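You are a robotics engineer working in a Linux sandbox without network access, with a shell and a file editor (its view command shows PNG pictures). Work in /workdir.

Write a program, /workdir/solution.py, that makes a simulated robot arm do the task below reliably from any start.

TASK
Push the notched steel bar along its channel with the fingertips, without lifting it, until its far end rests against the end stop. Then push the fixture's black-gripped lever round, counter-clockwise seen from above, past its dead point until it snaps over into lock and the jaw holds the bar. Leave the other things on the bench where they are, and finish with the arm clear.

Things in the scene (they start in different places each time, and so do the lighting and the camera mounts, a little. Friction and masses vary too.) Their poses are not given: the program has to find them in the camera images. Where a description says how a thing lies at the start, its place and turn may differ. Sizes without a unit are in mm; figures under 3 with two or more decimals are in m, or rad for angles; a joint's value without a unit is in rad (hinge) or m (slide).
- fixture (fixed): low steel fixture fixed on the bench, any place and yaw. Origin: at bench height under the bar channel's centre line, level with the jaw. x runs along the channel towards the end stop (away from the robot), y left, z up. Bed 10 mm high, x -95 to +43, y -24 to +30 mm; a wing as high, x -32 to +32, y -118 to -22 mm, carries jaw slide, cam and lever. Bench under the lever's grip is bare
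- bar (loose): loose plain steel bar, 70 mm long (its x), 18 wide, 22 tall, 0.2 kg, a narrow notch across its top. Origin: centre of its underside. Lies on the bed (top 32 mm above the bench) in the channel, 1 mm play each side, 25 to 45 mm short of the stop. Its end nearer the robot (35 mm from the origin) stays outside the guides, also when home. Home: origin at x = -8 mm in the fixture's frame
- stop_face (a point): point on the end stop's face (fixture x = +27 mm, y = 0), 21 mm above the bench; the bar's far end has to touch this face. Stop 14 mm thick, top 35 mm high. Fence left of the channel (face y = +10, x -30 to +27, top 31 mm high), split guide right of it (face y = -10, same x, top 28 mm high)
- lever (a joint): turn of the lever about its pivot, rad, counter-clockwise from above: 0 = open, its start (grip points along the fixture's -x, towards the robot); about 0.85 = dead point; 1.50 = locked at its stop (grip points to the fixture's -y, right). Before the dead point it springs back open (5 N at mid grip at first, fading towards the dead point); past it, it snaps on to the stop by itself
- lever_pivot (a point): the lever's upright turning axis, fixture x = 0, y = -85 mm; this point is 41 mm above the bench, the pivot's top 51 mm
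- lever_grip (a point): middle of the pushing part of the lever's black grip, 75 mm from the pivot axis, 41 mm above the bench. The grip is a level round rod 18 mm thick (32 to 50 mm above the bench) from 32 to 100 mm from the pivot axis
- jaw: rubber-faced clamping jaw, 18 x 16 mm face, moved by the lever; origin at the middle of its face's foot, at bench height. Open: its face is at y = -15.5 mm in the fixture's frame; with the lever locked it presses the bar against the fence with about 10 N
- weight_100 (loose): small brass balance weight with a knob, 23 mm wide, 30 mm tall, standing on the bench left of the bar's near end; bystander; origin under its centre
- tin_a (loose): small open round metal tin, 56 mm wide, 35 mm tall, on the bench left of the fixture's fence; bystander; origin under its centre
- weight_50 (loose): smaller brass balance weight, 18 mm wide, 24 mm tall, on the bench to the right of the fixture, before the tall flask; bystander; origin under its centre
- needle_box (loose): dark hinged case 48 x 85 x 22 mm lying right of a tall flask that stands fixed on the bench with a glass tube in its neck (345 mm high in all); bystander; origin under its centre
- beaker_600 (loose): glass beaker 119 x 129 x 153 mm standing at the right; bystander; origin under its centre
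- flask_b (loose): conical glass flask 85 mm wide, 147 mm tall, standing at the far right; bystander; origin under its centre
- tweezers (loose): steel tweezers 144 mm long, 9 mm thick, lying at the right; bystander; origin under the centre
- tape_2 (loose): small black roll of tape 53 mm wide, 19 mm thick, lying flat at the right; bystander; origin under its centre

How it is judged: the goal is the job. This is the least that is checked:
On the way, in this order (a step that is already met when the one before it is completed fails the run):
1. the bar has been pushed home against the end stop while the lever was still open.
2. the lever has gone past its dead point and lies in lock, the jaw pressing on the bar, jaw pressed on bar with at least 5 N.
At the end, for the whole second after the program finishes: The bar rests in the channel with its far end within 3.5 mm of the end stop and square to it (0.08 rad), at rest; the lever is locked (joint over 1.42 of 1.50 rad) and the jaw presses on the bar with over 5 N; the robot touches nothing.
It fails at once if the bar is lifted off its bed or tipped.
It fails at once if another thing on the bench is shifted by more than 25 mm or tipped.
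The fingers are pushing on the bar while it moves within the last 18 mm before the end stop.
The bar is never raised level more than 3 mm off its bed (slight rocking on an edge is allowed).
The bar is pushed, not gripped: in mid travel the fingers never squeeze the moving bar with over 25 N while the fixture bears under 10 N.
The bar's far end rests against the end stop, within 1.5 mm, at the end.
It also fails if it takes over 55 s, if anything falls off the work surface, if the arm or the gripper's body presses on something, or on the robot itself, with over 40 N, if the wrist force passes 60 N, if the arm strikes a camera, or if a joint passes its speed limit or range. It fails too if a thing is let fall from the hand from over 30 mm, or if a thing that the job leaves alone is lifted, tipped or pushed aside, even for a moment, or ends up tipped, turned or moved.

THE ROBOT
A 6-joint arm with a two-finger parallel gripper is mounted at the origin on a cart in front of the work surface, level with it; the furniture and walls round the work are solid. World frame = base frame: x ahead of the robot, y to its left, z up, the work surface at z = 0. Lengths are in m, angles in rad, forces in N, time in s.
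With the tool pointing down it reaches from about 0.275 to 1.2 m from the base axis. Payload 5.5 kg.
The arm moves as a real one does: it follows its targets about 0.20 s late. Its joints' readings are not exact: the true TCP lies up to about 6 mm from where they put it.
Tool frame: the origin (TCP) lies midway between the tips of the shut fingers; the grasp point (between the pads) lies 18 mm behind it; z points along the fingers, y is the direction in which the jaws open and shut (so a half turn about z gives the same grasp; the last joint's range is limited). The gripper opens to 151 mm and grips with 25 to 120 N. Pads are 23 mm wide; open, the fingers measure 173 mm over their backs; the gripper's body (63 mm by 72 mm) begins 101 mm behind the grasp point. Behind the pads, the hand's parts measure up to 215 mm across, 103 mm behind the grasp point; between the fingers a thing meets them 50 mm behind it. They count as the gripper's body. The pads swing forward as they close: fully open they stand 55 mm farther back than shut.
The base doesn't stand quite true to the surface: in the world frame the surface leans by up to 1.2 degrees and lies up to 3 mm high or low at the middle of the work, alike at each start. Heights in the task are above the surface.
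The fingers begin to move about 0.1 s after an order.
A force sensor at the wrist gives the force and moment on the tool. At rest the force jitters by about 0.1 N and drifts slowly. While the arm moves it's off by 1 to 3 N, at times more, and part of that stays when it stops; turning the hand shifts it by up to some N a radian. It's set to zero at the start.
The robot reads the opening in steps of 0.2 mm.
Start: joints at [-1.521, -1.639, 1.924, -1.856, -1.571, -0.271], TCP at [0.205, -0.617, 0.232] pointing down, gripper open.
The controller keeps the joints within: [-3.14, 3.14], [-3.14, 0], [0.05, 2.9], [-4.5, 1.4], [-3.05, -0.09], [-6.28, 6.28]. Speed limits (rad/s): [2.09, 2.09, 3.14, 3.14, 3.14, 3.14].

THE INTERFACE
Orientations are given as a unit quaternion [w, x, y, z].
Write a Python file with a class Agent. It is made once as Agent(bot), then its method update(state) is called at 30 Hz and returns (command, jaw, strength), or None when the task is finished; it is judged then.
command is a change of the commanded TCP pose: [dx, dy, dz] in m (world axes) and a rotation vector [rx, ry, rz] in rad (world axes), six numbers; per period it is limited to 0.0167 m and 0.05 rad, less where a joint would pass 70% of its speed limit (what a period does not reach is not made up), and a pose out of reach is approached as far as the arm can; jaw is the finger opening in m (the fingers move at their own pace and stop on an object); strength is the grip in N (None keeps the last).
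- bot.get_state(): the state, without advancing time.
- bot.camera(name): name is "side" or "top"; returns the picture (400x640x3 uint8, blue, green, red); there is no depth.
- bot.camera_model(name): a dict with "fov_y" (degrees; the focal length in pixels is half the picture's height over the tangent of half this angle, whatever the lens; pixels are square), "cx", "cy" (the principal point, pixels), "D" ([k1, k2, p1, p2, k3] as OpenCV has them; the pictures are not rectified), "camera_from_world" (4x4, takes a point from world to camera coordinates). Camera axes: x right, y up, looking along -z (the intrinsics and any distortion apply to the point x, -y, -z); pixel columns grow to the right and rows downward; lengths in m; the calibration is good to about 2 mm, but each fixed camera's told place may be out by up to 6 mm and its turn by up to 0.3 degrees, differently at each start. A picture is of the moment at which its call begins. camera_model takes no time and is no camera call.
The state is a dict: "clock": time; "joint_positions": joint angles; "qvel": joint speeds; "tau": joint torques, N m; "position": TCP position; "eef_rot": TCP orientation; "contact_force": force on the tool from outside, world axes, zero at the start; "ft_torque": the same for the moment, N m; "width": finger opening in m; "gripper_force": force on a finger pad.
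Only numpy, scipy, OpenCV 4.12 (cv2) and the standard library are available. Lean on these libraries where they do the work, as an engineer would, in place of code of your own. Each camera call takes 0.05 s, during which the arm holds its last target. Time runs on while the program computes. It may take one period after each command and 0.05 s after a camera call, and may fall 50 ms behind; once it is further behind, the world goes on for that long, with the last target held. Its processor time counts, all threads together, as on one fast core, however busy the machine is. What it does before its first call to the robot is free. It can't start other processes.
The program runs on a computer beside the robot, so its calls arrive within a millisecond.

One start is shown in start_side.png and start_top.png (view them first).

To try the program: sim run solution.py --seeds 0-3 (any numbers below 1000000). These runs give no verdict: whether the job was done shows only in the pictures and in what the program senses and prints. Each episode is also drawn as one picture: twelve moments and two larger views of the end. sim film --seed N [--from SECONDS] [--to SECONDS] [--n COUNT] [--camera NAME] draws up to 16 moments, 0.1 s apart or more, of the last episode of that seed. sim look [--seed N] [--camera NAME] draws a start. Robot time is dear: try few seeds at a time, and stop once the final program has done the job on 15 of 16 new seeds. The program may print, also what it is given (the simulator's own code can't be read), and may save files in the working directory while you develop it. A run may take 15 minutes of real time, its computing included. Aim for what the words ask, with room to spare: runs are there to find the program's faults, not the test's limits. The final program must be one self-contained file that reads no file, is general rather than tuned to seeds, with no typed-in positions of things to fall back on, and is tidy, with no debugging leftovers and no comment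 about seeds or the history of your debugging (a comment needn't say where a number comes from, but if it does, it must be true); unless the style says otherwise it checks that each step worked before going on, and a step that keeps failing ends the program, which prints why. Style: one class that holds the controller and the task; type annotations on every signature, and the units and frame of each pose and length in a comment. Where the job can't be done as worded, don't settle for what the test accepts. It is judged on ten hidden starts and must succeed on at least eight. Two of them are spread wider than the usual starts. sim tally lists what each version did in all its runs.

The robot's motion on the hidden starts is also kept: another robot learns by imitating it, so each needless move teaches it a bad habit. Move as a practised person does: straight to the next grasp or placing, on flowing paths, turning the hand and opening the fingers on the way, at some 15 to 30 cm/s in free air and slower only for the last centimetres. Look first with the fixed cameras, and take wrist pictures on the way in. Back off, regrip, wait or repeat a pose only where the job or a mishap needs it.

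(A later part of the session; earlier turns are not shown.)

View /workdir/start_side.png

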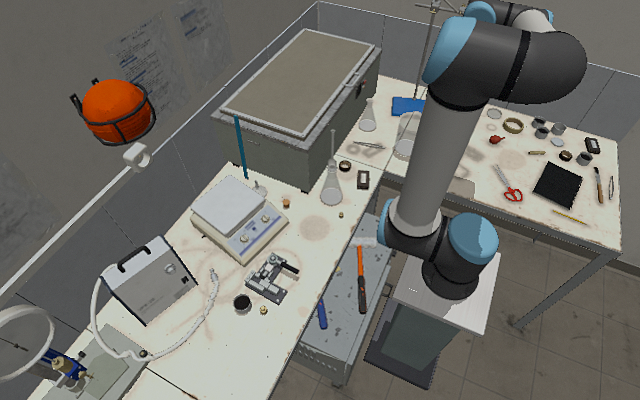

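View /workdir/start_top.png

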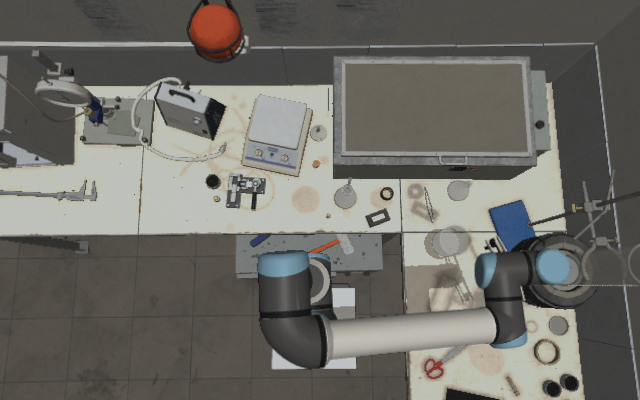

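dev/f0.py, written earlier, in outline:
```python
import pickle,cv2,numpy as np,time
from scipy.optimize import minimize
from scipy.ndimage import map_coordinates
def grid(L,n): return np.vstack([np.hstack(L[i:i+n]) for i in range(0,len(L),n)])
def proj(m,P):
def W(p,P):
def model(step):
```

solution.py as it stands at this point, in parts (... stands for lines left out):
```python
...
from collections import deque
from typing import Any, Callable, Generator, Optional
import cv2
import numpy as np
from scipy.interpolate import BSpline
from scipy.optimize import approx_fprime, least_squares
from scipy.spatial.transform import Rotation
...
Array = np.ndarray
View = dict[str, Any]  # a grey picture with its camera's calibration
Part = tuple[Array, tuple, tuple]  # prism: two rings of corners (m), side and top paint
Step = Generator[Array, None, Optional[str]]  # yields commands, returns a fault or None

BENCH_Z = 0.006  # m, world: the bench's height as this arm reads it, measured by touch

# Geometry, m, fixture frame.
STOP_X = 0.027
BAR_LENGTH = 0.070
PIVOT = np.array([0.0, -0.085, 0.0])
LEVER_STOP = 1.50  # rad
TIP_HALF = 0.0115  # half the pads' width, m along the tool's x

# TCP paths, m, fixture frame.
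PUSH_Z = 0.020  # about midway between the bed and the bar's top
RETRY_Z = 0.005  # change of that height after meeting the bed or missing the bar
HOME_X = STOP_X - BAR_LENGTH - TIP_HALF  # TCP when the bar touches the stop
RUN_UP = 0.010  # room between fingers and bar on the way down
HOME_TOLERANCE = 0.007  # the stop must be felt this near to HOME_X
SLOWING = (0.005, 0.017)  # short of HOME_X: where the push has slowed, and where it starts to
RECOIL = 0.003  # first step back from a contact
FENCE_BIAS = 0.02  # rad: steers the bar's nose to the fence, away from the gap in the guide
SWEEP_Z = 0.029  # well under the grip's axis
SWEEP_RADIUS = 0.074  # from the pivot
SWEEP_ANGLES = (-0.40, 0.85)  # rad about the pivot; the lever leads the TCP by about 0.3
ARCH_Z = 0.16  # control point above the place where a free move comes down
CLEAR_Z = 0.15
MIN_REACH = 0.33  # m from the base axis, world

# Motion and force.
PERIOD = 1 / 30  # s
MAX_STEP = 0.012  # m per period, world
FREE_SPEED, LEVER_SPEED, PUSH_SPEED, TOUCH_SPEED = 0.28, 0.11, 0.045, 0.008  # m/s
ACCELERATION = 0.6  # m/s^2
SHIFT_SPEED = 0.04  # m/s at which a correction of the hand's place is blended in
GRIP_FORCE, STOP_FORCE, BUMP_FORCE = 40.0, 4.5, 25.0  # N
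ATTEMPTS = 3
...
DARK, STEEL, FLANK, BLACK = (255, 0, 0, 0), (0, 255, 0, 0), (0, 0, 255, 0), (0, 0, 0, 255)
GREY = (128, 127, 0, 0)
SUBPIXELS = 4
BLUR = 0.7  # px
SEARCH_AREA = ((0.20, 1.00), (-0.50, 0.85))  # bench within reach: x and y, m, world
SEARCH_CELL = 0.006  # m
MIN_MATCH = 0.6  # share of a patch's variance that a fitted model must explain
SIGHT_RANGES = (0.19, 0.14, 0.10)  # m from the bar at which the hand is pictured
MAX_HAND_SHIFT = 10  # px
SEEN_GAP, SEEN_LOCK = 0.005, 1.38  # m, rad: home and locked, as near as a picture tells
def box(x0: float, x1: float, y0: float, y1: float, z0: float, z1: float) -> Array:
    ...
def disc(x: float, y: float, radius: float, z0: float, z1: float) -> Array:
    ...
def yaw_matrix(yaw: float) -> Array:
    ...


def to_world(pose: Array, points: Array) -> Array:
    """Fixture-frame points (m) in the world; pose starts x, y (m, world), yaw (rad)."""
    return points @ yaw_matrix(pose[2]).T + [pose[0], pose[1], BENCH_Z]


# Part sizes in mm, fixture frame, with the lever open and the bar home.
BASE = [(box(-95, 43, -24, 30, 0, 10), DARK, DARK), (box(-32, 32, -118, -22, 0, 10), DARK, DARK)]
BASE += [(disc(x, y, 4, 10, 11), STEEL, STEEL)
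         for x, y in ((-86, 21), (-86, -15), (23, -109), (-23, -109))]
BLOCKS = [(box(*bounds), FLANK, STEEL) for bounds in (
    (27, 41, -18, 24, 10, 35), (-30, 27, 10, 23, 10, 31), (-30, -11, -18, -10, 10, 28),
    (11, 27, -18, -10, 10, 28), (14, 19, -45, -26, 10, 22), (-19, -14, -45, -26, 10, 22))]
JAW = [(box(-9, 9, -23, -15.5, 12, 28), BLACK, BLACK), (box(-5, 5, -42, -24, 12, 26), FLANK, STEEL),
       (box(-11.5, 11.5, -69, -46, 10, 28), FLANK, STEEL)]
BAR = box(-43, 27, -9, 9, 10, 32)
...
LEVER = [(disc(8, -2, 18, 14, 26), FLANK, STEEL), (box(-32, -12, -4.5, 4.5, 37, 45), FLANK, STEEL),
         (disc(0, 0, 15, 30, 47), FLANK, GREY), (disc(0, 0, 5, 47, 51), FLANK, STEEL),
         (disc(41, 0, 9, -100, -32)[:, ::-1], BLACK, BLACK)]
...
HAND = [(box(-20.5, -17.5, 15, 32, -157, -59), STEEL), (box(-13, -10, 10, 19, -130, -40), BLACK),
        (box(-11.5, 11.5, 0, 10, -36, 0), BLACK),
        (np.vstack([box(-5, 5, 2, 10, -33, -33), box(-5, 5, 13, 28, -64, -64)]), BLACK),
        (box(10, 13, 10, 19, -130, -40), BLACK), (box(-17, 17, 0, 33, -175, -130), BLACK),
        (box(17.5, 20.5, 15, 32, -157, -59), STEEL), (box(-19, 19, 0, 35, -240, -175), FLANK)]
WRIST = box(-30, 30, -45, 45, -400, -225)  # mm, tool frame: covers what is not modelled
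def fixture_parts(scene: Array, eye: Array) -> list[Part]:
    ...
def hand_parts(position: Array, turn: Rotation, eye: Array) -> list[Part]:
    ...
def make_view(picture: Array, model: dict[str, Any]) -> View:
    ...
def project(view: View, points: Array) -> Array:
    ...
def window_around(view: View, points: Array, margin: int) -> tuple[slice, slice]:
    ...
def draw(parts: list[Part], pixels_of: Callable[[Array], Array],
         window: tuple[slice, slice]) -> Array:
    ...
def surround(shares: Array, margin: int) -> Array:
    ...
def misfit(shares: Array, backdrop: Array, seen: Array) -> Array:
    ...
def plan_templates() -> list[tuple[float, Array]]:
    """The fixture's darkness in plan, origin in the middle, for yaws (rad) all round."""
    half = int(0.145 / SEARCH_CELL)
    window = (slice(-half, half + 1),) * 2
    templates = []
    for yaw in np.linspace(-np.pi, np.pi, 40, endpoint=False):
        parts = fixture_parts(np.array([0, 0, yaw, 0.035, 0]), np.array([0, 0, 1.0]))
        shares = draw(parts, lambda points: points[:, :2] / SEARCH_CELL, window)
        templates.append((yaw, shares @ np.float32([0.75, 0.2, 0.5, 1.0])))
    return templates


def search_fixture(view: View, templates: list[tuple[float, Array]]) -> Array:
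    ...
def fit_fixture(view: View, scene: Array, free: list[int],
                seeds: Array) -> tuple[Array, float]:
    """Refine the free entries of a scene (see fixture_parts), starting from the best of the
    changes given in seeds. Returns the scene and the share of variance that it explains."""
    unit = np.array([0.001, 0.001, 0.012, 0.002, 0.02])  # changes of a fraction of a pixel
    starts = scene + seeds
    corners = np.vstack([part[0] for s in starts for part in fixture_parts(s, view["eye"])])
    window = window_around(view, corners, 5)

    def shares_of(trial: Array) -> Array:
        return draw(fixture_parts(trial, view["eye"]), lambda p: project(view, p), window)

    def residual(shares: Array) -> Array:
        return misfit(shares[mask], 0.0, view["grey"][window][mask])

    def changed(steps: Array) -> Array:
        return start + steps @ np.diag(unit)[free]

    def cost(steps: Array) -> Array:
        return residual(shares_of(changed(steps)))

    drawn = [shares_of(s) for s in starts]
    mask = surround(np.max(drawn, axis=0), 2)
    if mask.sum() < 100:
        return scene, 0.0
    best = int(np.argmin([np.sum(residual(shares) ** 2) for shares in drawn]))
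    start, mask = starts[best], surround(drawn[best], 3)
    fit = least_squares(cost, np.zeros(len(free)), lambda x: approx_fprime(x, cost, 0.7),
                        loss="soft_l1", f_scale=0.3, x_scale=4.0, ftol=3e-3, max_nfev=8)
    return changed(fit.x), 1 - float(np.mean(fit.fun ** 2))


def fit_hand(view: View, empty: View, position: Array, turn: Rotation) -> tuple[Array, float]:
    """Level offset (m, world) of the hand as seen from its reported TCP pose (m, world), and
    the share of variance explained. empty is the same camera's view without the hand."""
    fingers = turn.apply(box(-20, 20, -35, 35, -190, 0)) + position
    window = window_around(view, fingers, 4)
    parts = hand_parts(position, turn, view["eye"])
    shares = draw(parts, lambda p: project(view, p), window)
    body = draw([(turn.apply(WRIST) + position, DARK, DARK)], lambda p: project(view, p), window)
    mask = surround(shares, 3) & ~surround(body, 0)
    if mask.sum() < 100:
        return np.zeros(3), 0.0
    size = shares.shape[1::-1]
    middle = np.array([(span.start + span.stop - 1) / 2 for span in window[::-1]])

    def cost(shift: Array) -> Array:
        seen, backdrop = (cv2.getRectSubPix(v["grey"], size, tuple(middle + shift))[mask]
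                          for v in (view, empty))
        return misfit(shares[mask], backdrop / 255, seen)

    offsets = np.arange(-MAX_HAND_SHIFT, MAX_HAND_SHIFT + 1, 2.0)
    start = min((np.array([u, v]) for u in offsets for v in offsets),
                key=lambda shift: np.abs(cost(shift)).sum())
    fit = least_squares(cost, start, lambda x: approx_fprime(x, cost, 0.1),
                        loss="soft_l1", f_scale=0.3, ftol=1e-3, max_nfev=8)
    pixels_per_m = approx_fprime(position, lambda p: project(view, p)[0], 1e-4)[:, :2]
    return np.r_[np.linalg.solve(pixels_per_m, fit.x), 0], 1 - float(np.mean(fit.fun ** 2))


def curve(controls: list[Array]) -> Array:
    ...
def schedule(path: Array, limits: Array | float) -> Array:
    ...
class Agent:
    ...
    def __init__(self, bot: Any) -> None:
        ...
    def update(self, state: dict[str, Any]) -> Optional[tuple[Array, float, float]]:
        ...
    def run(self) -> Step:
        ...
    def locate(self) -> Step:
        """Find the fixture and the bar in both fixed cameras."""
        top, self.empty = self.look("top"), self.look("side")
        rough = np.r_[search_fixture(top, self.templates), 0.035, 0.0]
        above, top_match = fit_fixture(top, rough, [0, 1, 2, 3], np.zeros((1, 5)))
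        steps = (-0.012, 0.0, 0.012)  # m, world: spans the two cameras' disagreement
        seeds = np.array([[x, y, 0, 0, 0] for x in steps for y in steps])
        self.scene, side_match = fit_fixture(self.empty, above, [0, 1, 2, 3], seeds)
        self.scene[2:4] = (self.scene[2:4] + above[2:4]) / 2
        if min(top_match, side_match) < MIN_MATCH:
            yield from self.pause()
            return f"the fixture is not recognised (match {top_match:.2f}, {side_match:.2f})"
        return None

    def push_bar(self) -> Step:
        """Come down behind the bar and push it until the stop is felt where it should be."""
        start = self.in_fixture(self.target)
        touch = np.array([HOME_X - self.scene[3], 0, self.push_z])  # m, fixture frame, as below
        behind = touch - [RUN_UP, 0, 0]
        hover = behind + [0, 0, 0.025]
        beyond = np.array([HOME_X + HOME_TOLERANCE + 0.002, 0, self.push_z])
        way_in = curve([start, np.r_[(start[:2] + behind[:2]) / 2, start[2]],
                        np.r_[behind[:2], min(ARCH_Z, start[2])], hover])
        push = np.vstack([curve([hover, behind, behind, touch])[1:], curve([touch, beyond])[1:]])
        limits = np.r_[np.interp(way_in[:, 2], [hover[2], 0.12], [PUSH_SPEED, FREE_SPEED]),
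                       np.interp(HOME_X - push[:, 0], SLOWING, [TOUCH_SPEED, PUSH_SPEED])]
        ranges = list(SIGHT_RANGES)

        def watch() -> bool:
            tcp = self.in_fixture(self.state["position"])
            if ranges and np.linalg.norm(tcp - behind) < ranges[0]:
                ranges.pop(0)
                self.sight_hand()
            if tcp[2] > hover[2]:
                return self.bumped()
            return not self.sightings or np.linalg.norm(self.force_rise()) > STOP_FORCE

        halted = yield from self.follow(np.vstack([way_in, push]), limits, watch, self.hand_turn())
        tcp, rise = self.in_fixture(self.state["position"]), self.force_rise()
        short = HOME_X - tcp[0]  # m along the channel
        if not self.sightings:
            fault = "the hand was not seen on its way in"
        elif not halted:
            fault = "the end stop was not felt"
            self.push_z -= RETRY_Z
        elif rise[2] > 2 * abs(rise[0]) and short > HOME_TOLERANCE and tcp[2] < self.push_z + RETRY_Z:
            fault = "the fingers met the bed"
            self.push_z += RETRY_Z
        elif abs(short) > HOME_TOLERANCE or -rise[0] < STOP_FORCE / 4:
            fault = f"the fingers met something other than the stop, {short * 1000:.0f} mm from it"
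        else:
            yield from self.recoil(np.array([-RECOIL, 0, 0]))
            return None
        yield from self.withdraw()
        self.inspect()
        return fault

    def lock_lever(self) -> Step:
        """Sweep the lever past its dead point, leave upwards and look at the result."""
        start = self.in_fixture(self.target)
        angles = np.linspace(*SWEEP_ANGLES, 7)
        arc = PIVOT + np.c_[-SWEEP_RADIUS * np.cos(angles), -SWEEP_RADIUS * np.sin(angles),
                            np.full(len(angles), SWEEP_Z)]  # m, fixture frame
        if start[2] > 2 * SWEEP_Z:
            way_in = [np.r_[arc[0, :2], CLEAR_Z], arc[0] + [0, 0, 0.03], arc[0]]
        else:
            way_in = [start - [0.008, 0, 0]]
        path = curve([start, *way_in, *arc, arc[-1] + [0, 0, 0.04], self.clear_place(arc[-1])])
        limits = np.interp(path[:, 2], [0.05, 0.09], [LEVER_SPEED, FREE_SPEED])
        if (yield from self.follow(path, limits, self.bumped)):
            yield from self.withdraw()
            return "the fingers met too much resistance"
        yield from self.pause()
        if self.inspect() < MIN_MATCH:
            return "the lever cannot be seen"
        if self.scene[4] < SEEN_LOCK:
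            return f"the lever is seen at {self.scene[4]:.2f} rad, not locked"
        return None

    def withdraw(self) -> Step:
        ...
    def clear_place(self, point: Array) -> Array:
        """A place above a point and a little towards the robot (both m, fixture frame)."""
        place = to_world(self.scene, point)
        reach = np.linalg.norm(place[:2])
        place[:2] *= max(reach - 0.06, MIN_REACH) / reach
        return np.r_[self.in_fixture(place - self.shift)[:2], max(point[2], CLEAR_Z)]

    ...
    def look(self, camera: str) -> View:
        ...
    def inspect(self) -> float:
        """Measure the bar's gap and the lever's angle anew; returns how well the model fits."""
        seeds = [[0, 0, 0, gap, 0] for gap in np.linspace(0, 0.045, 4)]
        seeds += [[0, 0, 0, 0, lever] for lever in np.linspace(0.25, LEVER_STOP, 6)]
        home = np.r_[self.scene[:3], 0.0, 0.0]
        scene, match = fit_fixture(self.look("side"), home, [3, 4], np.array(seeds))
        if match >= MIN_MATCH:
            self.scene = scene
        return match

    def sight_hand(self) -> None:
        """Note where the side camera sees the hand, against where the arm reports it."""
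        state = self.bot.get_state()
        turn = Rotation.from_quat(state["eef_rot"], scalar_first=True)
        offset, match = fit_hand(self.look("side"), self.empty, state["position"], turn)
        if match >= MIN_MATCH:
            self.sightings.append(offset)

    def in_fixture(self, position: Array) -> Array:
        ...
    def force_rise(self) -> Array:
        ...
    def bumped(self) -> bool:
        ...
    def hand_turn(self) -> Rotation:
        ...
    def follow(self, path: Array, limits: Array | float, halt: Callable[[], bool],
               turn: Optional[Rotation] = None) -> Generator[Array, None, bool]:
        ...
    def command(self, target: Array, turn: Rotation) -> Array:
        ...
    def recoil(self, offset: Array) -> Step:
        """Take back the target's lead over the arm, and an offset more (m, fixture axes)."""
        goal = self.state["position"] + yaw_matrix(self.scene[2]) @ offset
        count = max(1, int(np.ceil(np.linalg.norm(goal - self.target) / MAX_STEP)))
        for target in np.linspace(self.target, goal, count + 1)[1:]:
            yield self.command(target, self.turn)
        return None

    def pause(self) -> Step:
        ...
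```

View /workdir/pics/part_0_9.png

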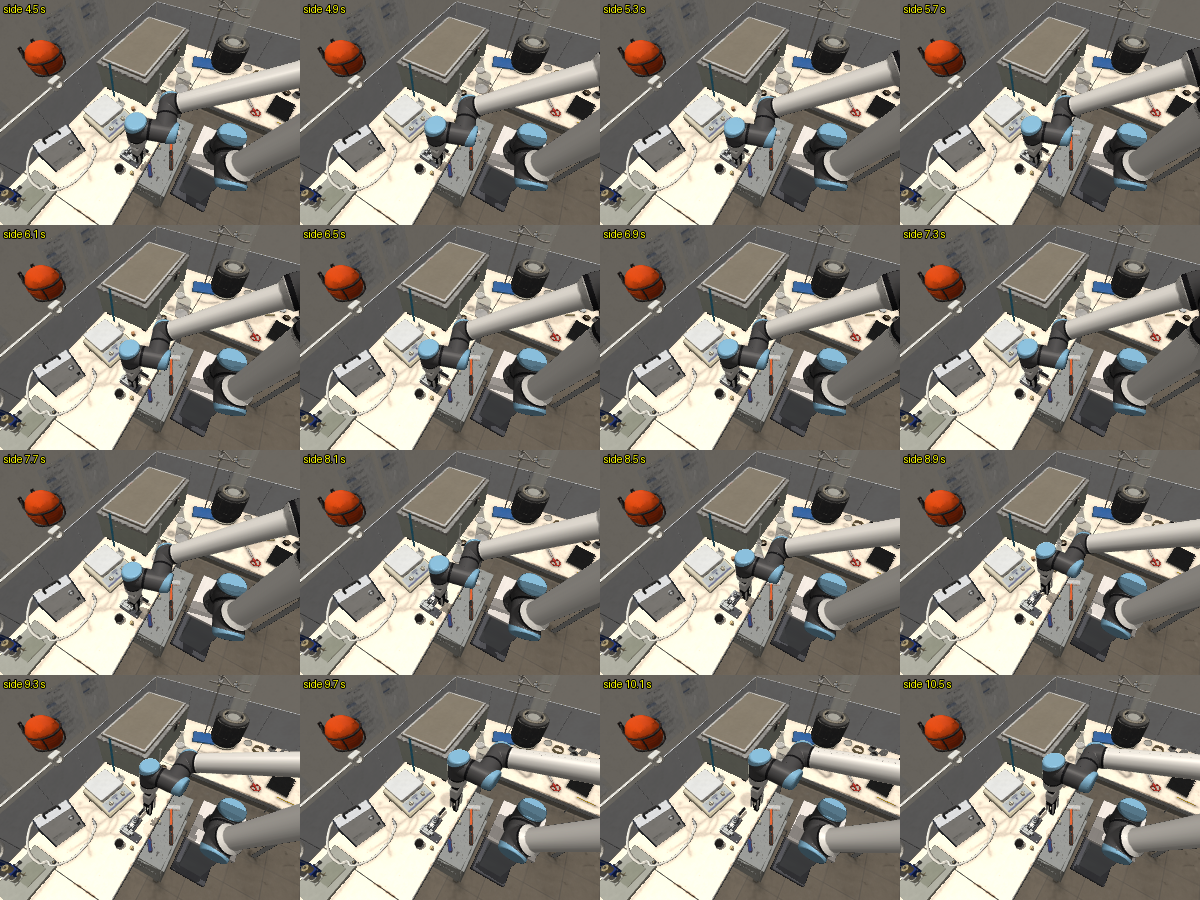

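```bash
cd /workdir; python3 - <<'E'
s=open('solution.py').read()
def rep(a,b):
    global s
    assert s.count(a)==1,(a,s.count(a)); s=s.replace(a,b)
rep("PUSH_Z = 0.020  # about midway between the bed and the bar's top\nRETRY_Z = 0.005  # change of that height after meeting the bed or missing the bar",
    "PUSH_Z = 0.022  # about midway between the bed and the bar's top\nRETRY_DROP = 0.004  # so much lower after a push that has missed the bar")
rep("self.push_z -= RETRY_Z","self.push_z -= RETRY_DROP")
rep('''        elif rise[2] > 2 * abs(rise[0]) and short > HOME_TOLERANCE and tcp[2] < self.push_z + RETRY_Z:
            fault = "the fingers met the bed"
            self.push_z += RETRY_Z
''','')
rep('''        tcp, rise = self.in_fixture(self.state["position"]), self.force_rise()
        short = HOME_X - tcp[0]  # m along the channel
''','''        short = HOME_X - self.in_fixture(self.state["position"])[0]  # m along the channel
''')
rep("-rise[0] < STOP_FORCE / 4","-self.force_rise()[0] < STOP_FORCE / 4")
rep("        yield from self.withdraw()\n        self.inspect()\n","        yield from self.withdraw()\n")
rep('''        seeds = [[0, 0, 0, gap, 0] for gap in np.linspace(0, 0.045, 4)]
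        seeds += [[0, 0, 0, 0, lever] for lever in np.linspace(0.25, LEVER_STOP, 6)]
''','''        seeds = np.outer(np.linspace(0, LEVER_STOP, 7), [0, 0, 0, 0, 1])
''')
rep("[3, 4], np.array(seeds))","[3, 4], seeds)")
rep("(-0.40, 0.85)","(-0.40, 0.92)")
rep("fit_hand(self.look(\"side\"), self.empty, state[\"position\"], turn)","fit_hand(self.look(\"side\"), self.empty, state[\"position\"], turn)")
rep("# Part sizes in mm, fixture frame, with the lever open and the bar home.","# Part sizes in mm, fixture frame, with the lever open and the bar home. Those that the\n# job's description does not give are estimated from pictures.")
rep('''    start = self.in_fixture(self.target)
        touch = np.array([HOME_X - self.scene[3], 0, self.push_z])  # m, fixture frame, as below
''','''    start = self.in_fixture(self.target)  # this and the other TCP places: m, fixture frame
        touch = np.array([HOME_X - self.scene[3], 0, self.push_z])
''')
rep("        def watch() -> bool:\n",'        def watch() -> bool:\n            """Picture the hand on the way in; halt at a contact, or low down if still unseen."""\n')
rep('''        start = self.in_fixture(self.target)
        angles =''','''        start = self.in_fixture(self.target)  # this and the other TCP places: m, fixture frame
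        angles =''')
rep("SWEEP_Z)]  # m, fixture frame\n        if start[2] > 2 * SWEEP_Z:\n","SWEEP_Z)]\n        if start[2] > 2 * SWEEP_Z:  # a further attempt starts from above\n")
rep('''        start = self.in_fixture(self.target)
        path = curve([start, np.r_[start''','''        start = self.in_fixture(self.target)  # m, fixture frame
        path = curve([start, np.r_[start''')
rep("        place = to_world(self.scene, point)\n","        place = to_world(self.scene, point)  # m, world\n")
rep("yaw_matrix(self.scene[2]) @ offset\n","yaw_matrix(self.scene[2]) @ offset  # m, world\n")
rep("unit = np.array([0.001, 0.001, 0.012, 0.002, 0.02])  # changes of a fraction of a pixel","unit = np.array([0.001, 0.001, 0.012, 0.002, 0.02])  # m, m, rad, m, rad: under a pixel each")
rep("    half = int(0.145 / SEARCH_CELL)\n","    half = int(0.145 / SEARCH_CELL)  # cells that hold the fixture at any yaw\n")
rep("np.array([0, 0, yaw, 0.035, 0])","np.array([0, 0, yaw, MID_GAP, 0])")
rep("self.templates), 0.035, 0.0]","self.templates), MID_GAP, 0.0]")
rep("BAR_LENGTH = 0.070\n","BAR_LENGTH = 0.070\nMID_GAP = 0.035  # middle of the bar's starting distances from the stop; seeds the fit\n".replace("; seeds the fit",""))
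rep("CLEAR_Z = 0.15\n","CLEAR_Z = 0.15  # where the hand ends\n")
rep("    fingers = turn.apply(box(-20, 20, -35, 35, -190, 0)) + position\n","    fingers = turn.apply(box(-20, 20, -35, 35, -190, 0)) + position  # m, world\n")
s=s.replace("seeds","guesses")
open('solution.py','w').write(s)
E
awk 'length>100{print FILENAME": "FNR}' solution.py; cat solution.py; cd dev; cat > t3.py <<'E'
import sys;sys.path.insert(0,'..')
from solution import *
from f0 import D
T=plan_templates()
for d in D:
    top=make_view(d['top'],d['top_m']);p=search_fixture(top,T)
    c=project(top,to_world(p,np.array([-.03,-.04,0])))[0].astype(int);g=top['grey'];cv2.circle(g,tuple(map(int,c)),30,float(np.percentile(g[c[1]-30:c[1]+30,c[0]-30:c[0]+30],70)),-1)
    p=search_fixture(top,T);a,q=fit_fixture(top,np.r_[p,.035,0],[0,1,2,3],np.zeros((1,5)))
    b,r=fit_fixture(make_view(d['side'],d['side_m']),a,[0,1,2,3],np.zeros((1,5)));print(p.round(2),round(q,2),round(r,2))
E
python3 t3.py
```

```text
"""Push the steel bar home in its channel, then push the clamp lever over into lock.

The fixture is found by fitting a drawn model of it to the fixed cameras' pictures.
On the way in the shut hand is fitted in the side picture too, so the errors of that
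camera's mount and of the arm's readings cancel. The end stop is found by touch.

Frames: "world" is the robot's base; "fixture" has its origin on the bench under the
channel, level with the jaw, x towards the end stop, z up; "tool" is at the TCP, z along
the fingers. Units are m, rad, s and N unless a comment says otherwise.
"""
from collections import deque
from typing import Any, Callable, Generator, Optional

import cv2
import numpy as np
from scipy.interpolate import BSpline
from scipy.optimize import approx_fprime, least_squares
from scipy.spatial.transform import Rotation

cv2.setNumThreads(1)

Array = np.ndarray
View = dict[str, Any]  # a grey picture with its camera's calibration
Part = tuple[Array, tuple, tuple]  # prism: two rings of corners (m), side and top paint
Step = Generator[Array, None, Optional[str]]  # yields commands, returns a fault or None

BENCH_Z = 0.006  # m, world: the bench's height as this arm reads it, measured by touch

# Geometry, m, fixture frame.
STOP_X = 0.027
BAR_LENGTH = 0.070
MID_GAP = 0.035  # middle of the bar's starting distances from the stop
PIVOT = np.array([0.0, -0.085, 0.0])
LEVER_STOP = 1.50  # rad
TIP_HALF = 0.0115  # half the pads' width, m along the tool's x

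# TCP paths, m, fixture frame.
PUSH_Z = 0.022  # about midway between the bed and the bar's top
RETRY_DROP = 0.004  # so much lower after a push that has missed the bar
HOME_X = STOP_X - BAR_LENGTH - TIP_HALF  # TCP when the bar touches the stop
RUN_UP = 0.010  # room between fingers and bar on the way down
HOME_TOLERANCE = 0.007  # the stop must be felt this near to HOME_X
SLOWING = (0.005, 0.017)  # short of HOME_X: where the push has slowed, and where it starts to
RECOIL = 0.003  # first step back from a contact
FENCE_BIAS = 0.02  # rad: steers the bar's nose to the fence, away from the gap in the guide
SWEEP_Z = 0.029  # well under the grip's axis
SWEEP_RADIUS = 0.074  # from the pivot
SWEEP_ANGLES = (-0.40, 0.92)  # rad about the pivot; the lever leads the TCP by about 0.3
ARCH_Z = 0.16  # control point above the place where a free move comes down
CLEAR_Z = 0.15  # where the hand ends
MIN_REACH = 0.33  # m from the base axis, world

# Motion and force.
PERIOD = 1 / 30  # s
MAX_STEP = 0.012  # m per period, world
FREE_SPEED, LEVER_SPEED, PUSH_SPEED, TOUCH_SPEED = 0.28, 0.11, 0.045, 0.008  # m/s
ACCELERATION = 0.6  # m/s^2
SHIFT_SPEED = 0.04  # m/s at which a correction of the hand's place is blended in
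GRIP_FORCE, STOP_FORCE, BUMP_FORCE = 40.0, 4.5, 25.0  # N
ATTEMPTS = 3

# Vision. A paint gives a face's share in four shades, whose brightness is fitted.
DARK, STEEL, FLANK, BLACK = (255, 0, 0, 0), (0, 255, 0, 0), (0, 0, 255, 0), (0, 0, 0, 255)
GREY = (128, 127, 0, 0)
SUBPIXELS = 4
BLUR = 0.7  # px
SEARCH_AREA = ((0.20, 1.00), (-0.50, 0.85))  # bench within reach: x and y, m, world
SEARCH_CELL = 0.006  # m
MIN_MATCH = 0.6  # share of a patch's variance that a fitted model must explain
SIGHT_RANGES = (0.19, 0.14, 0.10)  # m from the bar at which the hand is pictured
MAX_HAND_SHIFT = 10  # px
SEEN_GAP, SEEN_LOCK = 0.005, 1.38  # m, rad: home and locked, as near as a picture tells


def box(x0: float, x1: float, y0: float, y1: float, z0: float, z1: float) -> Array:
    """Corners (m) of a box whose bounds are given in mm, in the owner's frame."""
    ring = [(x0, y0), (x1, y0), (x1, y1), (x0, y1)]
    return np.array([(x, y, z) for z in (z0, z1) for x, y in ring]) / 1000


def disc(x: float, y: float, radius: float, z0: float, z1: float) -> Array:
    """Corners (m) of an upright cylinder given in mm, in the owner's frame."""
    turns = np.linspace(0, 2 * np.pi, 12, endpoint=False)
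    ring = np.c_[x + radius * np.cos(turns), y + radius * np.sin(turns)]
    return np.vstack([np.c_[ring, np.full(len(ring), z)] for z in (z0, z1)]) / 1000


def yaw_matrix(yaw: float) -> Array:
    """Rotation by yaw (rad) about z."""
    c, s = np.cos(yaw), np.sin(yaw)
    return np.array([[c, -s, 0], [s, c, 0], [0, 0, 1]])


def to_world(pose: Array, points: Array) -> Array:
    """Fixture-frame points (m) in the world; pose starts x, y (m, world), yaw (rad)."""
    return points @ yaw_matrix(pose[2]).T + [pose[0], pose[1], BENCH_Z]


# Part sizes in mm, fixture frame, with the lever open and the bar home. Those that the
# job's description does not give are estimated from pictures.
BASE = [(box(-95, 43, -24, 30, 0, 10), DARK, DARK), (box(-32, 32, -118, -22, 0, 10), DARK, DARK)]
BASE += [(disc(x, y, 4, 10, 11), STEEL, STEEL)
         for x, y in ((-86, 21), (-86, -15), (23, -109), (-23, -109))]
BLOCKS = [(box(*bounds), FLANK, STEEL) for bounds in (
    (27, 41, -18, 24, 10, 35), (-30, 27, 10, 23, 10, 31), (-30, -11, -18, -10, 10, 28),
    (11, 27, -18, -10, 10, 28), (14, 19, -45, -26, 10, 22), (-19, -14, -45, -26, 10, 22))]
JAW = [(box(-9, 9, -23, -15.5, 12, 28), BLACK, BLACK), (box(-5, 5, -42, -24, 12, 26), FLANK, STEEL),
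       (box(-11.5, 11.5, -69, -46, 10, 28), FLANK, STEEL)]
BAR = box(-43, 27, -9, 9, 10, 32)
# mm, about the pivot, from the lowest to the highest: cam, shaft, hub, pin and grip.
LEVER = [(disc(8, -2, 18, 14, 26), FLANK, STEEL), (box(-32, -12, -4.5, 4.5, 37, 45), FLANK, STEEL),
         (disc(0, 0, 15, 30, 47), FLANK, GREY), (disc(0, 0, 5, 47, 51), FLANK, STEEL),
         (disc(41, 0, 9, -100, -32)[:, ::-1], BLACK, BLACK)]
# One side of the shut hand, mm, tool frame, in drawing order for an eye above it towards +x:
# far link plates, fingertip, knuckle, inner link, housing, outer link and body.
HAND = [(box(-20.5, -17.5, 15, 32, -157, -59), STEEL), (box(-13, -10, 10, 19, -130, -40), BLACK),
        (box(-11.5, 11.5, 0, 10, -36, 0), BLACK),
        (np.vstack([box(-5, 5, 2, 10, -33, -33), box(-5, 5, 13, 28, -64, -64)]), BLACK),
        (box(10, 13, 10, 19, -130, -40), BLACK), (box(-17, 17, 0, 33, -175, -130), BLACK),
        (box(17.5, 20.5, 15, 32, -157, -59), STEEL), (box(-19, 19, 0, 35, -240, -175), FLANK)]
WRIST = box(-30, 30, -45, 45, -400, -225)  # mm, tool frame: covers what is not modelled


def fixture_parts(scene: Array, eye: Array) -> list[Part]:
    """The fixture's parts in the world, in drawing order for an eye (m, world).

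    scene: x, y (m, world), yaw (rad), the bar's gap to the stop (m), lever angle (rad).
    """
    gap, lever = scene[3:]
    jaw_travel = 0.0075 * lever / LEVER_STOP  # m along the fixture's y
    standing = BLOCKS + [(BAR - [gap, 0, 0], FLANK, STEEL)]
    standing += [(corners + [0, jaw_travel, 0], *paint) for corners, *paint in JAW]
    eye_y = (eye[:2] - scene[:2]) @ yaw_matrix(scene[2])[:2, 1]
    standing.sort(key=lambda part: -abs(part[0][:, 1].mean() - eye_y))
    turning = [(corners @ yaw_matrix(lever).T + PIVOT, *paint) for corners, *paint in LEVER]
    return [(to_world(scene, corners), *paint) for corners, *paint in BASE + standing + turning]


def hand_parts(position: Array, turn: Rotation, eye: Array) -> list[Part]:
    """The shut hand's parts in the world, in drawing order; TCP pose and eye: m, world."""
    near = np.copysign(1, turn.inv().apply(eye - position)[0])
    return [(turn.apply(corners * [near, side, 1]) + position, paint, paint)
            for corners, paint in HAND for side in (1, -1)]


def make_view(picture: Array, model: dict[str, Any]) -> View:
    """Bundle a picture with its calibration in OpenCV's convention (eye: m, world)."""
    focal = picture.shape[0] / 2 / np.tan(np.radians(model["fov_y"]) / 2)
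    pose = np.diag([1.0, -1.0, -1.0]) @ np.asarray(model["camera_from_world"])[:3]
    grey = cv2.cvtColor(picture, cv2.COLOR_BGR2GRAY).astype(np.float32)
    return {"grey": cv2.GaussianBlur(grey, (0, 0), BLUR),
            "K": np.array([[focal, 0, model["cx"]], [0, focal, model["cy"]], [0, 0, 1]]),
            "D": np.asarray(model["D"], float), "rvec": cv2.Rodrigues(pose[:, :3])[0],
            "tvec": pose[:, 3].copy(), "eye": -pose[:, :3].T @ pose[:, 3]}


def project(view: View, points: Array) -> Array:
    """Pixels (column, row) of points (m, world)."""
    points = np.ascontiguousarray(points, float).reshape(-1, 3)
    return cv2.projectPoints(points, view["rvec"], view["tvec"], view["K"], view["D"])[0][:, 0]


def window_around(view: View, points: Array, margin: int) -> tuple[slice, slice]:
    """Rows and columns of the picture that hold the points (m, world) with a margin (px)."""
    pixels = project(view, points)
    size = np.array(view["grey"].shape[::-1])
    low = np.clip(pixels.min(0).astype(int) - margin, 0, size - 1)
    high = np.clip(pixels.max(0).astype(int) + margin + 1, low + 1, size)
    return slice(low[1], high[1]), slice(low[0], high[0])


def draw(parts: list[Part], pixels_of: Callable[[Array], Array],
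         window: tuple[slice, slice]) -> Array:
    """Share of each of the four shades in each pixel of the window."""
    rows, columns = window
    size = (int(columns.stop - columns.start), int(rows.stop - rows.start))
    canvas = np.zeros((size[1] * SUBPIXELS, size[0] * SUBPIXELS, 4), np.uint8)
    pixels = pixels_of(np.vstack([part[0] for part in parts])) - [columns.start, rows.start]
    fixed = np.rint(((pixels + 0.5) * SUBPIXELS - 0.5) * 16).astype(np.int32)
    outlines = np.split(fixed, np.cumsum([len(part[0]) for part in parts]))
    for (_, side, top), outline in zip(parts, outlines):
        cv2.fillConvexPoly(canvas, cv2.convexHull(outline), side, shift=4)
        if top != side:
            cv2.fillConvexPoly(canvas, outline[len(outline) // 2:], top, shift=4)
    shares = cv2.resize(canvas, size, interpolation=cv2.INTER_AREA).astype(np.float32) / 255
    return cv2.GaussianBlur(shares, (0, 0), BLUR)


def surround(shares: Array, margin: int) -> Array:
    """Mask of the drawn pixels and of those within a margin (px) of them."""
    kernel = cv2.getStructuringElement(cv2.MORPH_ELLIPSE, (2 * margin + 1,) * 2)
    return cv2.dilate((shares.sum(2) > 0.5).astype(np.uint8), kernel) > 0


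def misfit(shares: Array, backdrop: Array, seen: Array) -> Array:
    """What is left of the seen pixels, in their standard deviations, once the drawn shades
    and the backdrop behind them have been given their best brightness."""
    basis = np.c_[shares, (1 - shares.sum(1)) * backdrop, np.ones(len(seen))]
    gains = np.linalg.solve(basis.T @ basis + 1e-3 * np.eye(6), basis.T @ seen)
    return (basis @ gains - seen) / max(seen.std(), 1.0)


def plan_templates() -> list[tuple[float, Array]]:
    """The fixture's darkness in plan, origin in the middle, for yaws (rad) all round."""
    half = int(0.145 / SEARCH_CELL)  # cells that hold the fixture at any yaw
    window = (slice(-half, half + 1),) * 2
    templates = []
    for yaw in np.linspace(-np.pi, np.pi, 40, endpoint=False):
        parts = fixture_parts(np.array([0, 0, yaw, MID_GAP, 0]), np.array([0, 0, 1.0]))
        shares = draw(parts, lambda points: points[:, :2] / SEARCH_CELL, window)
        templates.append((yaw, shares @ np.float32([0.75, 0.2, 0.5, 1.0])))
    return templates


def search_fixture(view: View, templates: list[tuple[float, Array]]) -> Array:
    """Rough fixture pose in the world: x, y (m) and yaw (rad)."""
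    xs, ys = (np.arange(*bounds, SEARCH_CELL) for bounds in SEARCH_AREA)
    grid = np.stack(np.broadcast_arrays(xs, ys[:, None], PUSH_Z), axis=-1)
    pixels = project(view, grid).reshape(len(ys), len(xs), 2).astype(np.float32)
    plan = cv2.remap(view["grey"], pixels, None, cv2.INTER_LINEAR)
    # Keeps dark things up to the fixture's size and drops wide ones, such as the floor.
    darkness = cv2.morphologyEx(plan, cv2.MORPH_BLACKHAT, np.ones((int(0.1 / SEARCH_CELL),) * 2))
    found = []
    for yaw, template in templates:
        scores = cv2.matchTemplate(darkness, template, cv2.TM_CCOEFF_NORMED)
        _, score, _, (column, row) = cv2.minMaxLoc(scores)
        found.append((score, xs[column + len(template) // 2], ys[row + len(template) // 2], yaw))
    return np.array(max(found)[1:])


def fit_fixture(view: View, scene: Array, free: list[int],
                guesses: Array) -> tuple[Array, float]:
    """Refine the free entries of a scene (see fixture_parts), starting from the best of the
    changes given in guesses. Returns the scene and the share of variance that it explains."""
    unit = np.array([0.001, 0.001, 0.012, 0.002, 0.02])  # m, m, rad, m, rad: under a pixel each
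    starts = scene + guesses
    corners = np.vstack([part[0] for s in starts for part in fixture_parts(s, view["eye"])])
    window = window_around(view, corners, 5)

    def shares_of(trial: Array) -> Array:
        return draw(fixture_parts(trial, view["eye"]), lambda p: project(view, p), window)

    def residual(shares: Array) -> Array:
        return misfit(shares[mask], 0.0, view["grey"][window][mask])

    def changed(steps: Array) -> Array:
        return start + steps @ np.diag(unit)[free]

    def cost(steps: Array) -> Array:
        return residual(shares_of(changed(steps)))

    drawn = [shares_of(s) for s in starts]
    mask = surround(np.max(drawn, axis=0), 2)
    if mask.sum() < 100:
        return scene, 0.0
    best = int(np.argmin([np.sum(residual(shares) ** 2) for shares in drawn]))
    start, mask = starts[best], surround(drawn[best], 3)
    fit = least_squares(cost, np.zeros(len(free)), lambda x: approx_fprime(x, cost, 0.7),
                        loss="soft_l1", f_scale=0.3, x_scale=4.0, ftol=3e-3, max_nfev=8)
    return changed(fit.x), 1 - float(np.mean(fit.fun ** 2))


def fit_hand(view: View, empty: View, position: Array, turn: Rotation) -> tuple[Array, float]:
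    """Level offset (m, world) of the hand as seen from its reported TCP pose (m, world), and
    the share of variance explained. empty is the same camera's view without the hand."""
    fingers = turn.apply(box(-20, 20, -35, 35, -190, 0)) + position  # m, world
    window = window_around(view, fingers, 4)
    parts = hand_parts(position, turn, view["eye"])
    shares = draw(parts, lambda p: project(view, p), window)
    body = draw([(turn.apply(WRIST) + position, DARK, DARK)], lambda p: project(view, p), window)
    mask = surround(shares, 3) & ~surround(body, 0)
    if mask.sum() < 100:
        return np.zeros(3), 0.0
    size = shares.shape[1::-1]
    middle = np.array([(span.start + span.stop - 1) / 2 for span in window[::-1]])

    def cost(shift: Array) -> Array:
        seen, backdrop = (cv2.getRectSubPix(v["grey"], size, tuple(middle + shift))[mask]
                          for v in (view, empty))
        return misfit(shares[mask], backdrop / 255, seen)

    offsets = np.arange(-MAX_HAND_SHIFT, MAX_HAND_SHIFT + 1, 2.0)
    start = min((np.array([u, v]) for u in offsets for v in offsets),
                key=lambda shift: np.abs(cost(shift)).sum())
    fit = least_squares(cost, start, lambda x: approx_fprime(x, cost, 0.1),
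                        loss="soft_l1", f_scale=0.3, ftol=1e-3, max_nfev=8)
    pixels_per_m = approx_fprime(position, lambda p: project(view, p)[0], 1e-4)[:, :2]
    return np.r_[np.linalg.solve(pixels_per_m, fit.x), 0], 1 - float(np.mean(fit.fun ** 2))


def curve(controls: list[Array]) -> Array:
    """Points (m) along a smooth path from the first control point to the last."""
    degree = min(3, len(controls) - 1)
    knots = np.r_[[0] * degree, np.linspace(0, 1, len(controls) - degree + 1), [1] * degree]
    return BSpline(knots, np.array(controls), degree)(np.linspace(0, 1, 300))


def schedule(path: Array, limits: Array | float) -> Array:
    """Times (s) at which to pass the points of a path (m), under speed limits (m/s)."""
    lengths = np.maximum(np.linalg.norm(np.diff(path, axis=0), axis=1), 1e-9)
    directions = np.diff(path, axis=0) / lengths[:, None]
    bends = np.linalg.norm(np.diff(directions, axis=0), axis=1) / lengths[1:]
    squared = np.broadcast_to(limits, len(path)) ** 2
    squared = np.minimum(squared, np.r_[0, ACCELERATION / (bends + 1e-6), 0])
    gain = 2 * ACCELERATION * np.r_[0, np.cumsum(lengths)]
    squared = np.minimum.accumulate(squared - gain) + gain
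    squared = np.minimum.accumulate((squared + gain)[::-1])[::-1] - gain
    speeds = np.sqrt(np.maximum(squared, 1e-6))
    return np.r_[0, np.cumsum(2 * lengths / (speeds[:-1] + speeds[1:]))]


class Agent:
    """The controller and the task. Each step is a generator of commands."""

    def __init__(self, bot: Any) -> None:
        self.templates = plan_templates()
        self.bot = bot
        self.state = bot.get_state()
        self.forces: deque[Array] = deque(maxlen=20)  # latest wrist forces, N, world
        self.target = np.array(self.state["position"], float)  # commanded TCP, m, world
        self.turn = Rotation.from_quat(self.state["eef_rot"], scalar_first=True)  # commanded
        self.scene = np.zeros(5)  # as the side camera sees it; see fixture_parts
        self.empty: View = {}  # side view from before the hand came in
        self.sightings: list[Array] = []  # seen minus reported place of the hand, m, world
        self.shift = np.zeros(3)  # the part of that offset allowed for so far, m, world
        self.push_z = PUSH_Z  # TCP height for pushing the bar, m, fixture frame
        self.task = self.run()

    def update(self, state: dict[str, Any]) -> Optional[tuple[Array, float, float]]:
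        """One period: the change of TCP pose (m, rad, world), finger opening (m), grip (N)."""
        self.state = state
        self.forces.append(np.array(state["contact_force"]))
        try:
            return next(self.task), 0.0, GRIP_FORCE
        except StopIteration as end:
            print(f"Gave up: {end.value}." if end.value else "The bar is home and clamped.")
            return None

    # The task

    def run(self) -> Step:
        """Find the fixture, push the bar home, lock the lever and check the result."""
        for step in (self.locate, self.push_bar, self.lock_lever):
            for attempt in range(1, ATTEMPTS + 1):
                fault = yield from step()
                if fault is None:
                    break
                print(f"{step.__name__}, attempt {attempt}: {fault}.")
            else:
                return fault
        if self.scene[3] > SEEN_GAP:
            return f"the clamped bar is seen {self.scene[3] * 1000:.0f} mm short of the stop"
        return None

    def locate(self) -> Step:
        """Find the fixture and the bar in both fixed cameras."""
        top, self.empty = self.look("top"), self.look("side")
        rough = np.r_[search_fixture(top, self.templates), MID_GAP, 0.0]
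        above, top_match = fit_fixture(top, rough, [0, 1, 2, 3], np.zeros((1, 5)))
        steps = (-0.012, 0.0, 0.012)  # m, world: spans the two cameras' disagreement
        guesses = np.array([[x, y, 0, 0, 0] for x in steps for y in steps])
        self.scene, side_match = fit_fixture(self.empty, above, [0, 1, 2, 3], guesses)
        self.scene[2:4] = (self.scene[2:4] + above[2:4]) / 2
        if min(top_match, side_match) < MIN_MATCH:
            yield from self.pause()
            return f"the fixture is not recognised (match {top_match:.2f}, {side_match:.2f})"
        return None

    def push_bar(self) -> Step:
        """Come down behind the bar and push it until the stop is felt where it should be."""
        start = self.in_fixture(self.target)  # this and the other TCP places: m, fixture frame
        touch = np.array([HOME_X - self.scene[3], 0, self.push_z])
        behind = touch - [RUN_UP, 0, 0]
        hover = behind + [0, 0, 0.025]
        beyond = np.array([HOME_X + HOME_TOLERANCE + 0.002, 0, self.push_z])
        way_in = curve([start, np.r_[(start[:2] + behind[:2]) / 2, start[2]],
                        np.r_[behind[:2], min(ARCH_Z, start[2])], hover])
        push = np.vstack([curve([hover, behind, behind, touch])[1:], curve([touch, beyond])[1:]])
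        limits = np.r_[np.interp(way_in[:, 2], [hover[2], 0.12], [PUSH_SPEED, FREE_SPEED]),
                       np.interp(HOME_X - push[:, 0], SLOWING, [TOUCH_SPEED, PUSH_SPEED])]
        ranges = list(SIGHT_RANGES)

        def watch() -> bool:
            """Picture the hand on the way in; halt at a contact, or low down if still unseen."""
            tcp = self.in_fixture(self.state["position"])
            if ranges and np.linalg.norm(tcp - behind) < ranges[0]:
                ranges.pop(0)
                self.sight_hand()
            if tcp[2] > hover[2]:
                return self.bumped()
            return not self.sightings or np.linalg.norm(self.force_rise()) > STOP_FORCE

        halted = yield from self.follow(np.vstack([way_in, push]), limits, watch, self.hand_turn())
        short = HOME_X - self.in_fixture(self.state["position"])[0]  # m along the channel
        if not self.sightings:
            fault = "the hand was not seen on its way in"
        elif not halted:
            fault = "the end stop was not felt"
            self.push_z -= RETRY_DROP
        elif abs(short) > HOME_TOLERANCE or -self.force_rise()[0] < STOP_FORCE / 4:
            fault = f"the fingers met something other than the stop, {short * 1000:.0f} mm from it"
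        else:
            yield from self.recoil(np.array([-RECOIL, 0, 0]))
            return None
        yield from self.withdraw()
        return fault

    def lock_lever(self) -> Step:
        """Sweep the lever past its dead point, leave upwards and look at the result."""
        start = self.in_fixture(self.target)  # this and the other TCP places: m, fixture frame
        angles = np.linspace(*SWEEP_ANGLES, 7)
        arc = PIVOT + np.c_[-SWEEP_RADIUS * np.cos(angles), -SWEEP_RADIUS * np.sin(angles),
                            np.full(len(angles), SWEEP_Z)]
        if start[2] > 2 * SWEEP_Z:  # a further attempt starts from above
            way_in = [np.r_[arc[0, :2], CLEAR_Z], arc[0] + [0, 0, 0.03], arc[0]]
        else:
            way_in = [start - [0.008, 0, 0]]
        path = curve([start, *way_in, *arc, arc[-1] + [0, 0, 0.04], self.clear_place(arc[-1])])
        limits = np.interp(path[:, 2], [0.05, 0.09], [LEVER_SPEED, FREE_SPEED])
        if (yield from self.follow(path, limits, self.bumped)):
            yield from self.withdraw()
            return "the fingers met too much resistance"
        yield from self.pause()
        if self.inspect() < MIN_MATCH:
            return "the lever cannot be seen"
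        if self.scene[4] < SEEN_LOCK:
            return f"the lever is seen at {self.scene[4]:.2f} rad, not locked"
        return None

    def withdraw(self) -> Step:
        """Take the load off the fingers, then leave upwards and go clear of the fixture."""
        rise = self.force_rise()
        yield from self.recoil(RECOIL * rise / max(np.linalg.norm(rise), STOP_FORCE))
        start = self.in_fixture(self.target)  # m, fixture frame
        path = curve([start, np.r_[start[:2], max(start[2], CLEAR_Z)], self.clear_place(start)])
        yield from self.follow(path, FREE_SPEED, lambda: False)
        return (yield from self.pause())

    def clear_place(self, point: Array) -> Array:
        """A place above a point and a little towards the robot (both m, fixture frame)."""
        place = to_world(self.scene, point)  # m, world
        reach = np.linalg.norm(place[:2])
        place[:2] *= max(reach - 0.06, MIN_REACH) / reach
        return np.r_[self.in_fixture(place - self.shift)[:2], max(point[2], CLEAR_Z)]

    # Sensing

    def look(self, camera: str) -> View:
        """Take a picture."""
        return make_view(self.bot.camera(camera), self.bot.camera_model(camera))

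    def inspect(self) -> float:
        """Measure the bar's gap and the lever's angle anew; returns how well the model fits."""
        guesses = np.outer(np.linspace(0, LEVER_STOP, 7), [0, 0, 0, 0, 1])
        home = np.r_[self.scene[:3], 0.0, 0.0]
        scene, match = fit_fixture(self.look("side"), home, [3, 4], guesses)
        if match >= MIN_MATCH:
            self.scene = scene
        return match

    def sight_hand(self) -> None:
        """Note where the side camera sees the hand, against where the arm reports it."""
        state = self.bot.get_state()
        turn = Rotation.from_quat(state["eef_rot"], scalar_first=True)
        offset, match = fit_hand(self.look("side"), self.empty, state["position"], turn)
        if match >= MIN_MATCH:
            self.sightings.append(offset)

    def in_fixture(self, position: Array) -> Array:
        """A TCP position as the arm reports it (m, world) in the fixture's frame (m)."""
        return (position + self.shift - [*self.scene[:2], BENCH_Z]) @ yaw_matrix(self.scene[2])

    def force_rise(self) -> Array:
        """Force on the tool over its recent level, which carries the drift; N, fixture axes."""
        return (self.forces[-1] - np.median(self.forces, axis=0)) @ yaw_matrix(self.scene[2])

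    def bumped(self) -> bool:
        """Whether the tool bears more than the job calls for."""
        return bool(np.linalg.norm(self.forces[-1]) > BUMP_FORCE)

    # Motion

    def hand_turn(self) -> Rotation:
        """Tool orientation (world): pointing down, the fingers abreast across the channel."""
        yaw = (self.scene[2] + FENCE_BIAS + np.pi / 2) % np.pi - np.pi / 2
        return Rotation.from_euler("xz", [np.pi, yaw])

    def follow(self, path: Array, limits: Array | float, halt: Callable[[], bool],
               turn: Optional[Rotation] = None) -> Generator[Array, None, bool]:
        """Follow a path (m, fixture frame) under speed limits (m/s), turning the tool to an
        orientation (world) early on the way. Returns whether halt ended the move."""
        times = schedule(path, limits)
        first_turn = self.turn
        swing = np.zeros(3) if turn is None else (turn * first_turn.inv()).as_rotvec()
        for elapsed in np.arange(PERIOD, times[-1] + PERIOD, PERIOD):
            if halt():
                return True
            if self.sightings:
                change = np.median(self.sightings, axis=0) - self.shift
                self.shift += change / max(1, np.linalg.norm(change) / (SHIFT_SPEED * PERIOD))
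            point = np.array([np.interp(elapsed, times, axis) for axis in path.T])
            share = (1 - np.cos(np.pi * min(elapsed / (0.4 * times[-1]), 1))) / 2
            yield self.command(to_world(self.scene, point) - self.shift,
                               Rotation.from_rotvec(share * swing) * first_turn)
        return False

    def command(self, target: Array, turn: Rotation) -> Array:
        """The command that takes the target to a new TCP pose (m, world)."""
        change = np.r_[target - self.target, (turn * self.turn.inv()).as_rotvec()]
        self.target, self.turn = target, turn
        return change

    def recoil(self, offset: Array) -> Step:
        """Take back the target's lead over the arm, and an offset more (m, fixture axes)."""
        goal = self.state["position"] + yaw_matrix(self.scene[2]) @ offset  # m, world
        count = max(1, int(np.ceil(np.linalg.norm(goal - self.target) / MAX_STEP)))
        for target in np.linspace(self.target, goal, count + 1)[1:]:
            yield self.command(target, self.turn)
        return None

    def pause(self) -> Step:
        """Hold still until the arm has caught up with its target."""
        for _ in range(6):
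            yield np.zeros(6)
        return None
[ 0.82  0.39 -2.83] 0.3 0.05
[0.81 0.42 2.98] 0.45 0.19
[ 0.84  0.38 -2.51] 0.4 0.07
[ 0.81  0.38 -2.83] 0.31 0.13
[0.8  0.41 2.98] 0.41 0.11
[0.81 0.41 2.98] 0.42 0.05
[ 0.83  0.37 -2.51] 0.36 0.16
[0.81 0.42 2.98] 0.41 0.03
[ 0.83  0.37 -2.51] 0.38 0.07
[ 0.84  0.37 -2.51] 0.39 0.16
[ 0.83  0.38 -2.51] 0.28 0.12
[ 0.82  0.37 -2.51] 0.33 0.29
```

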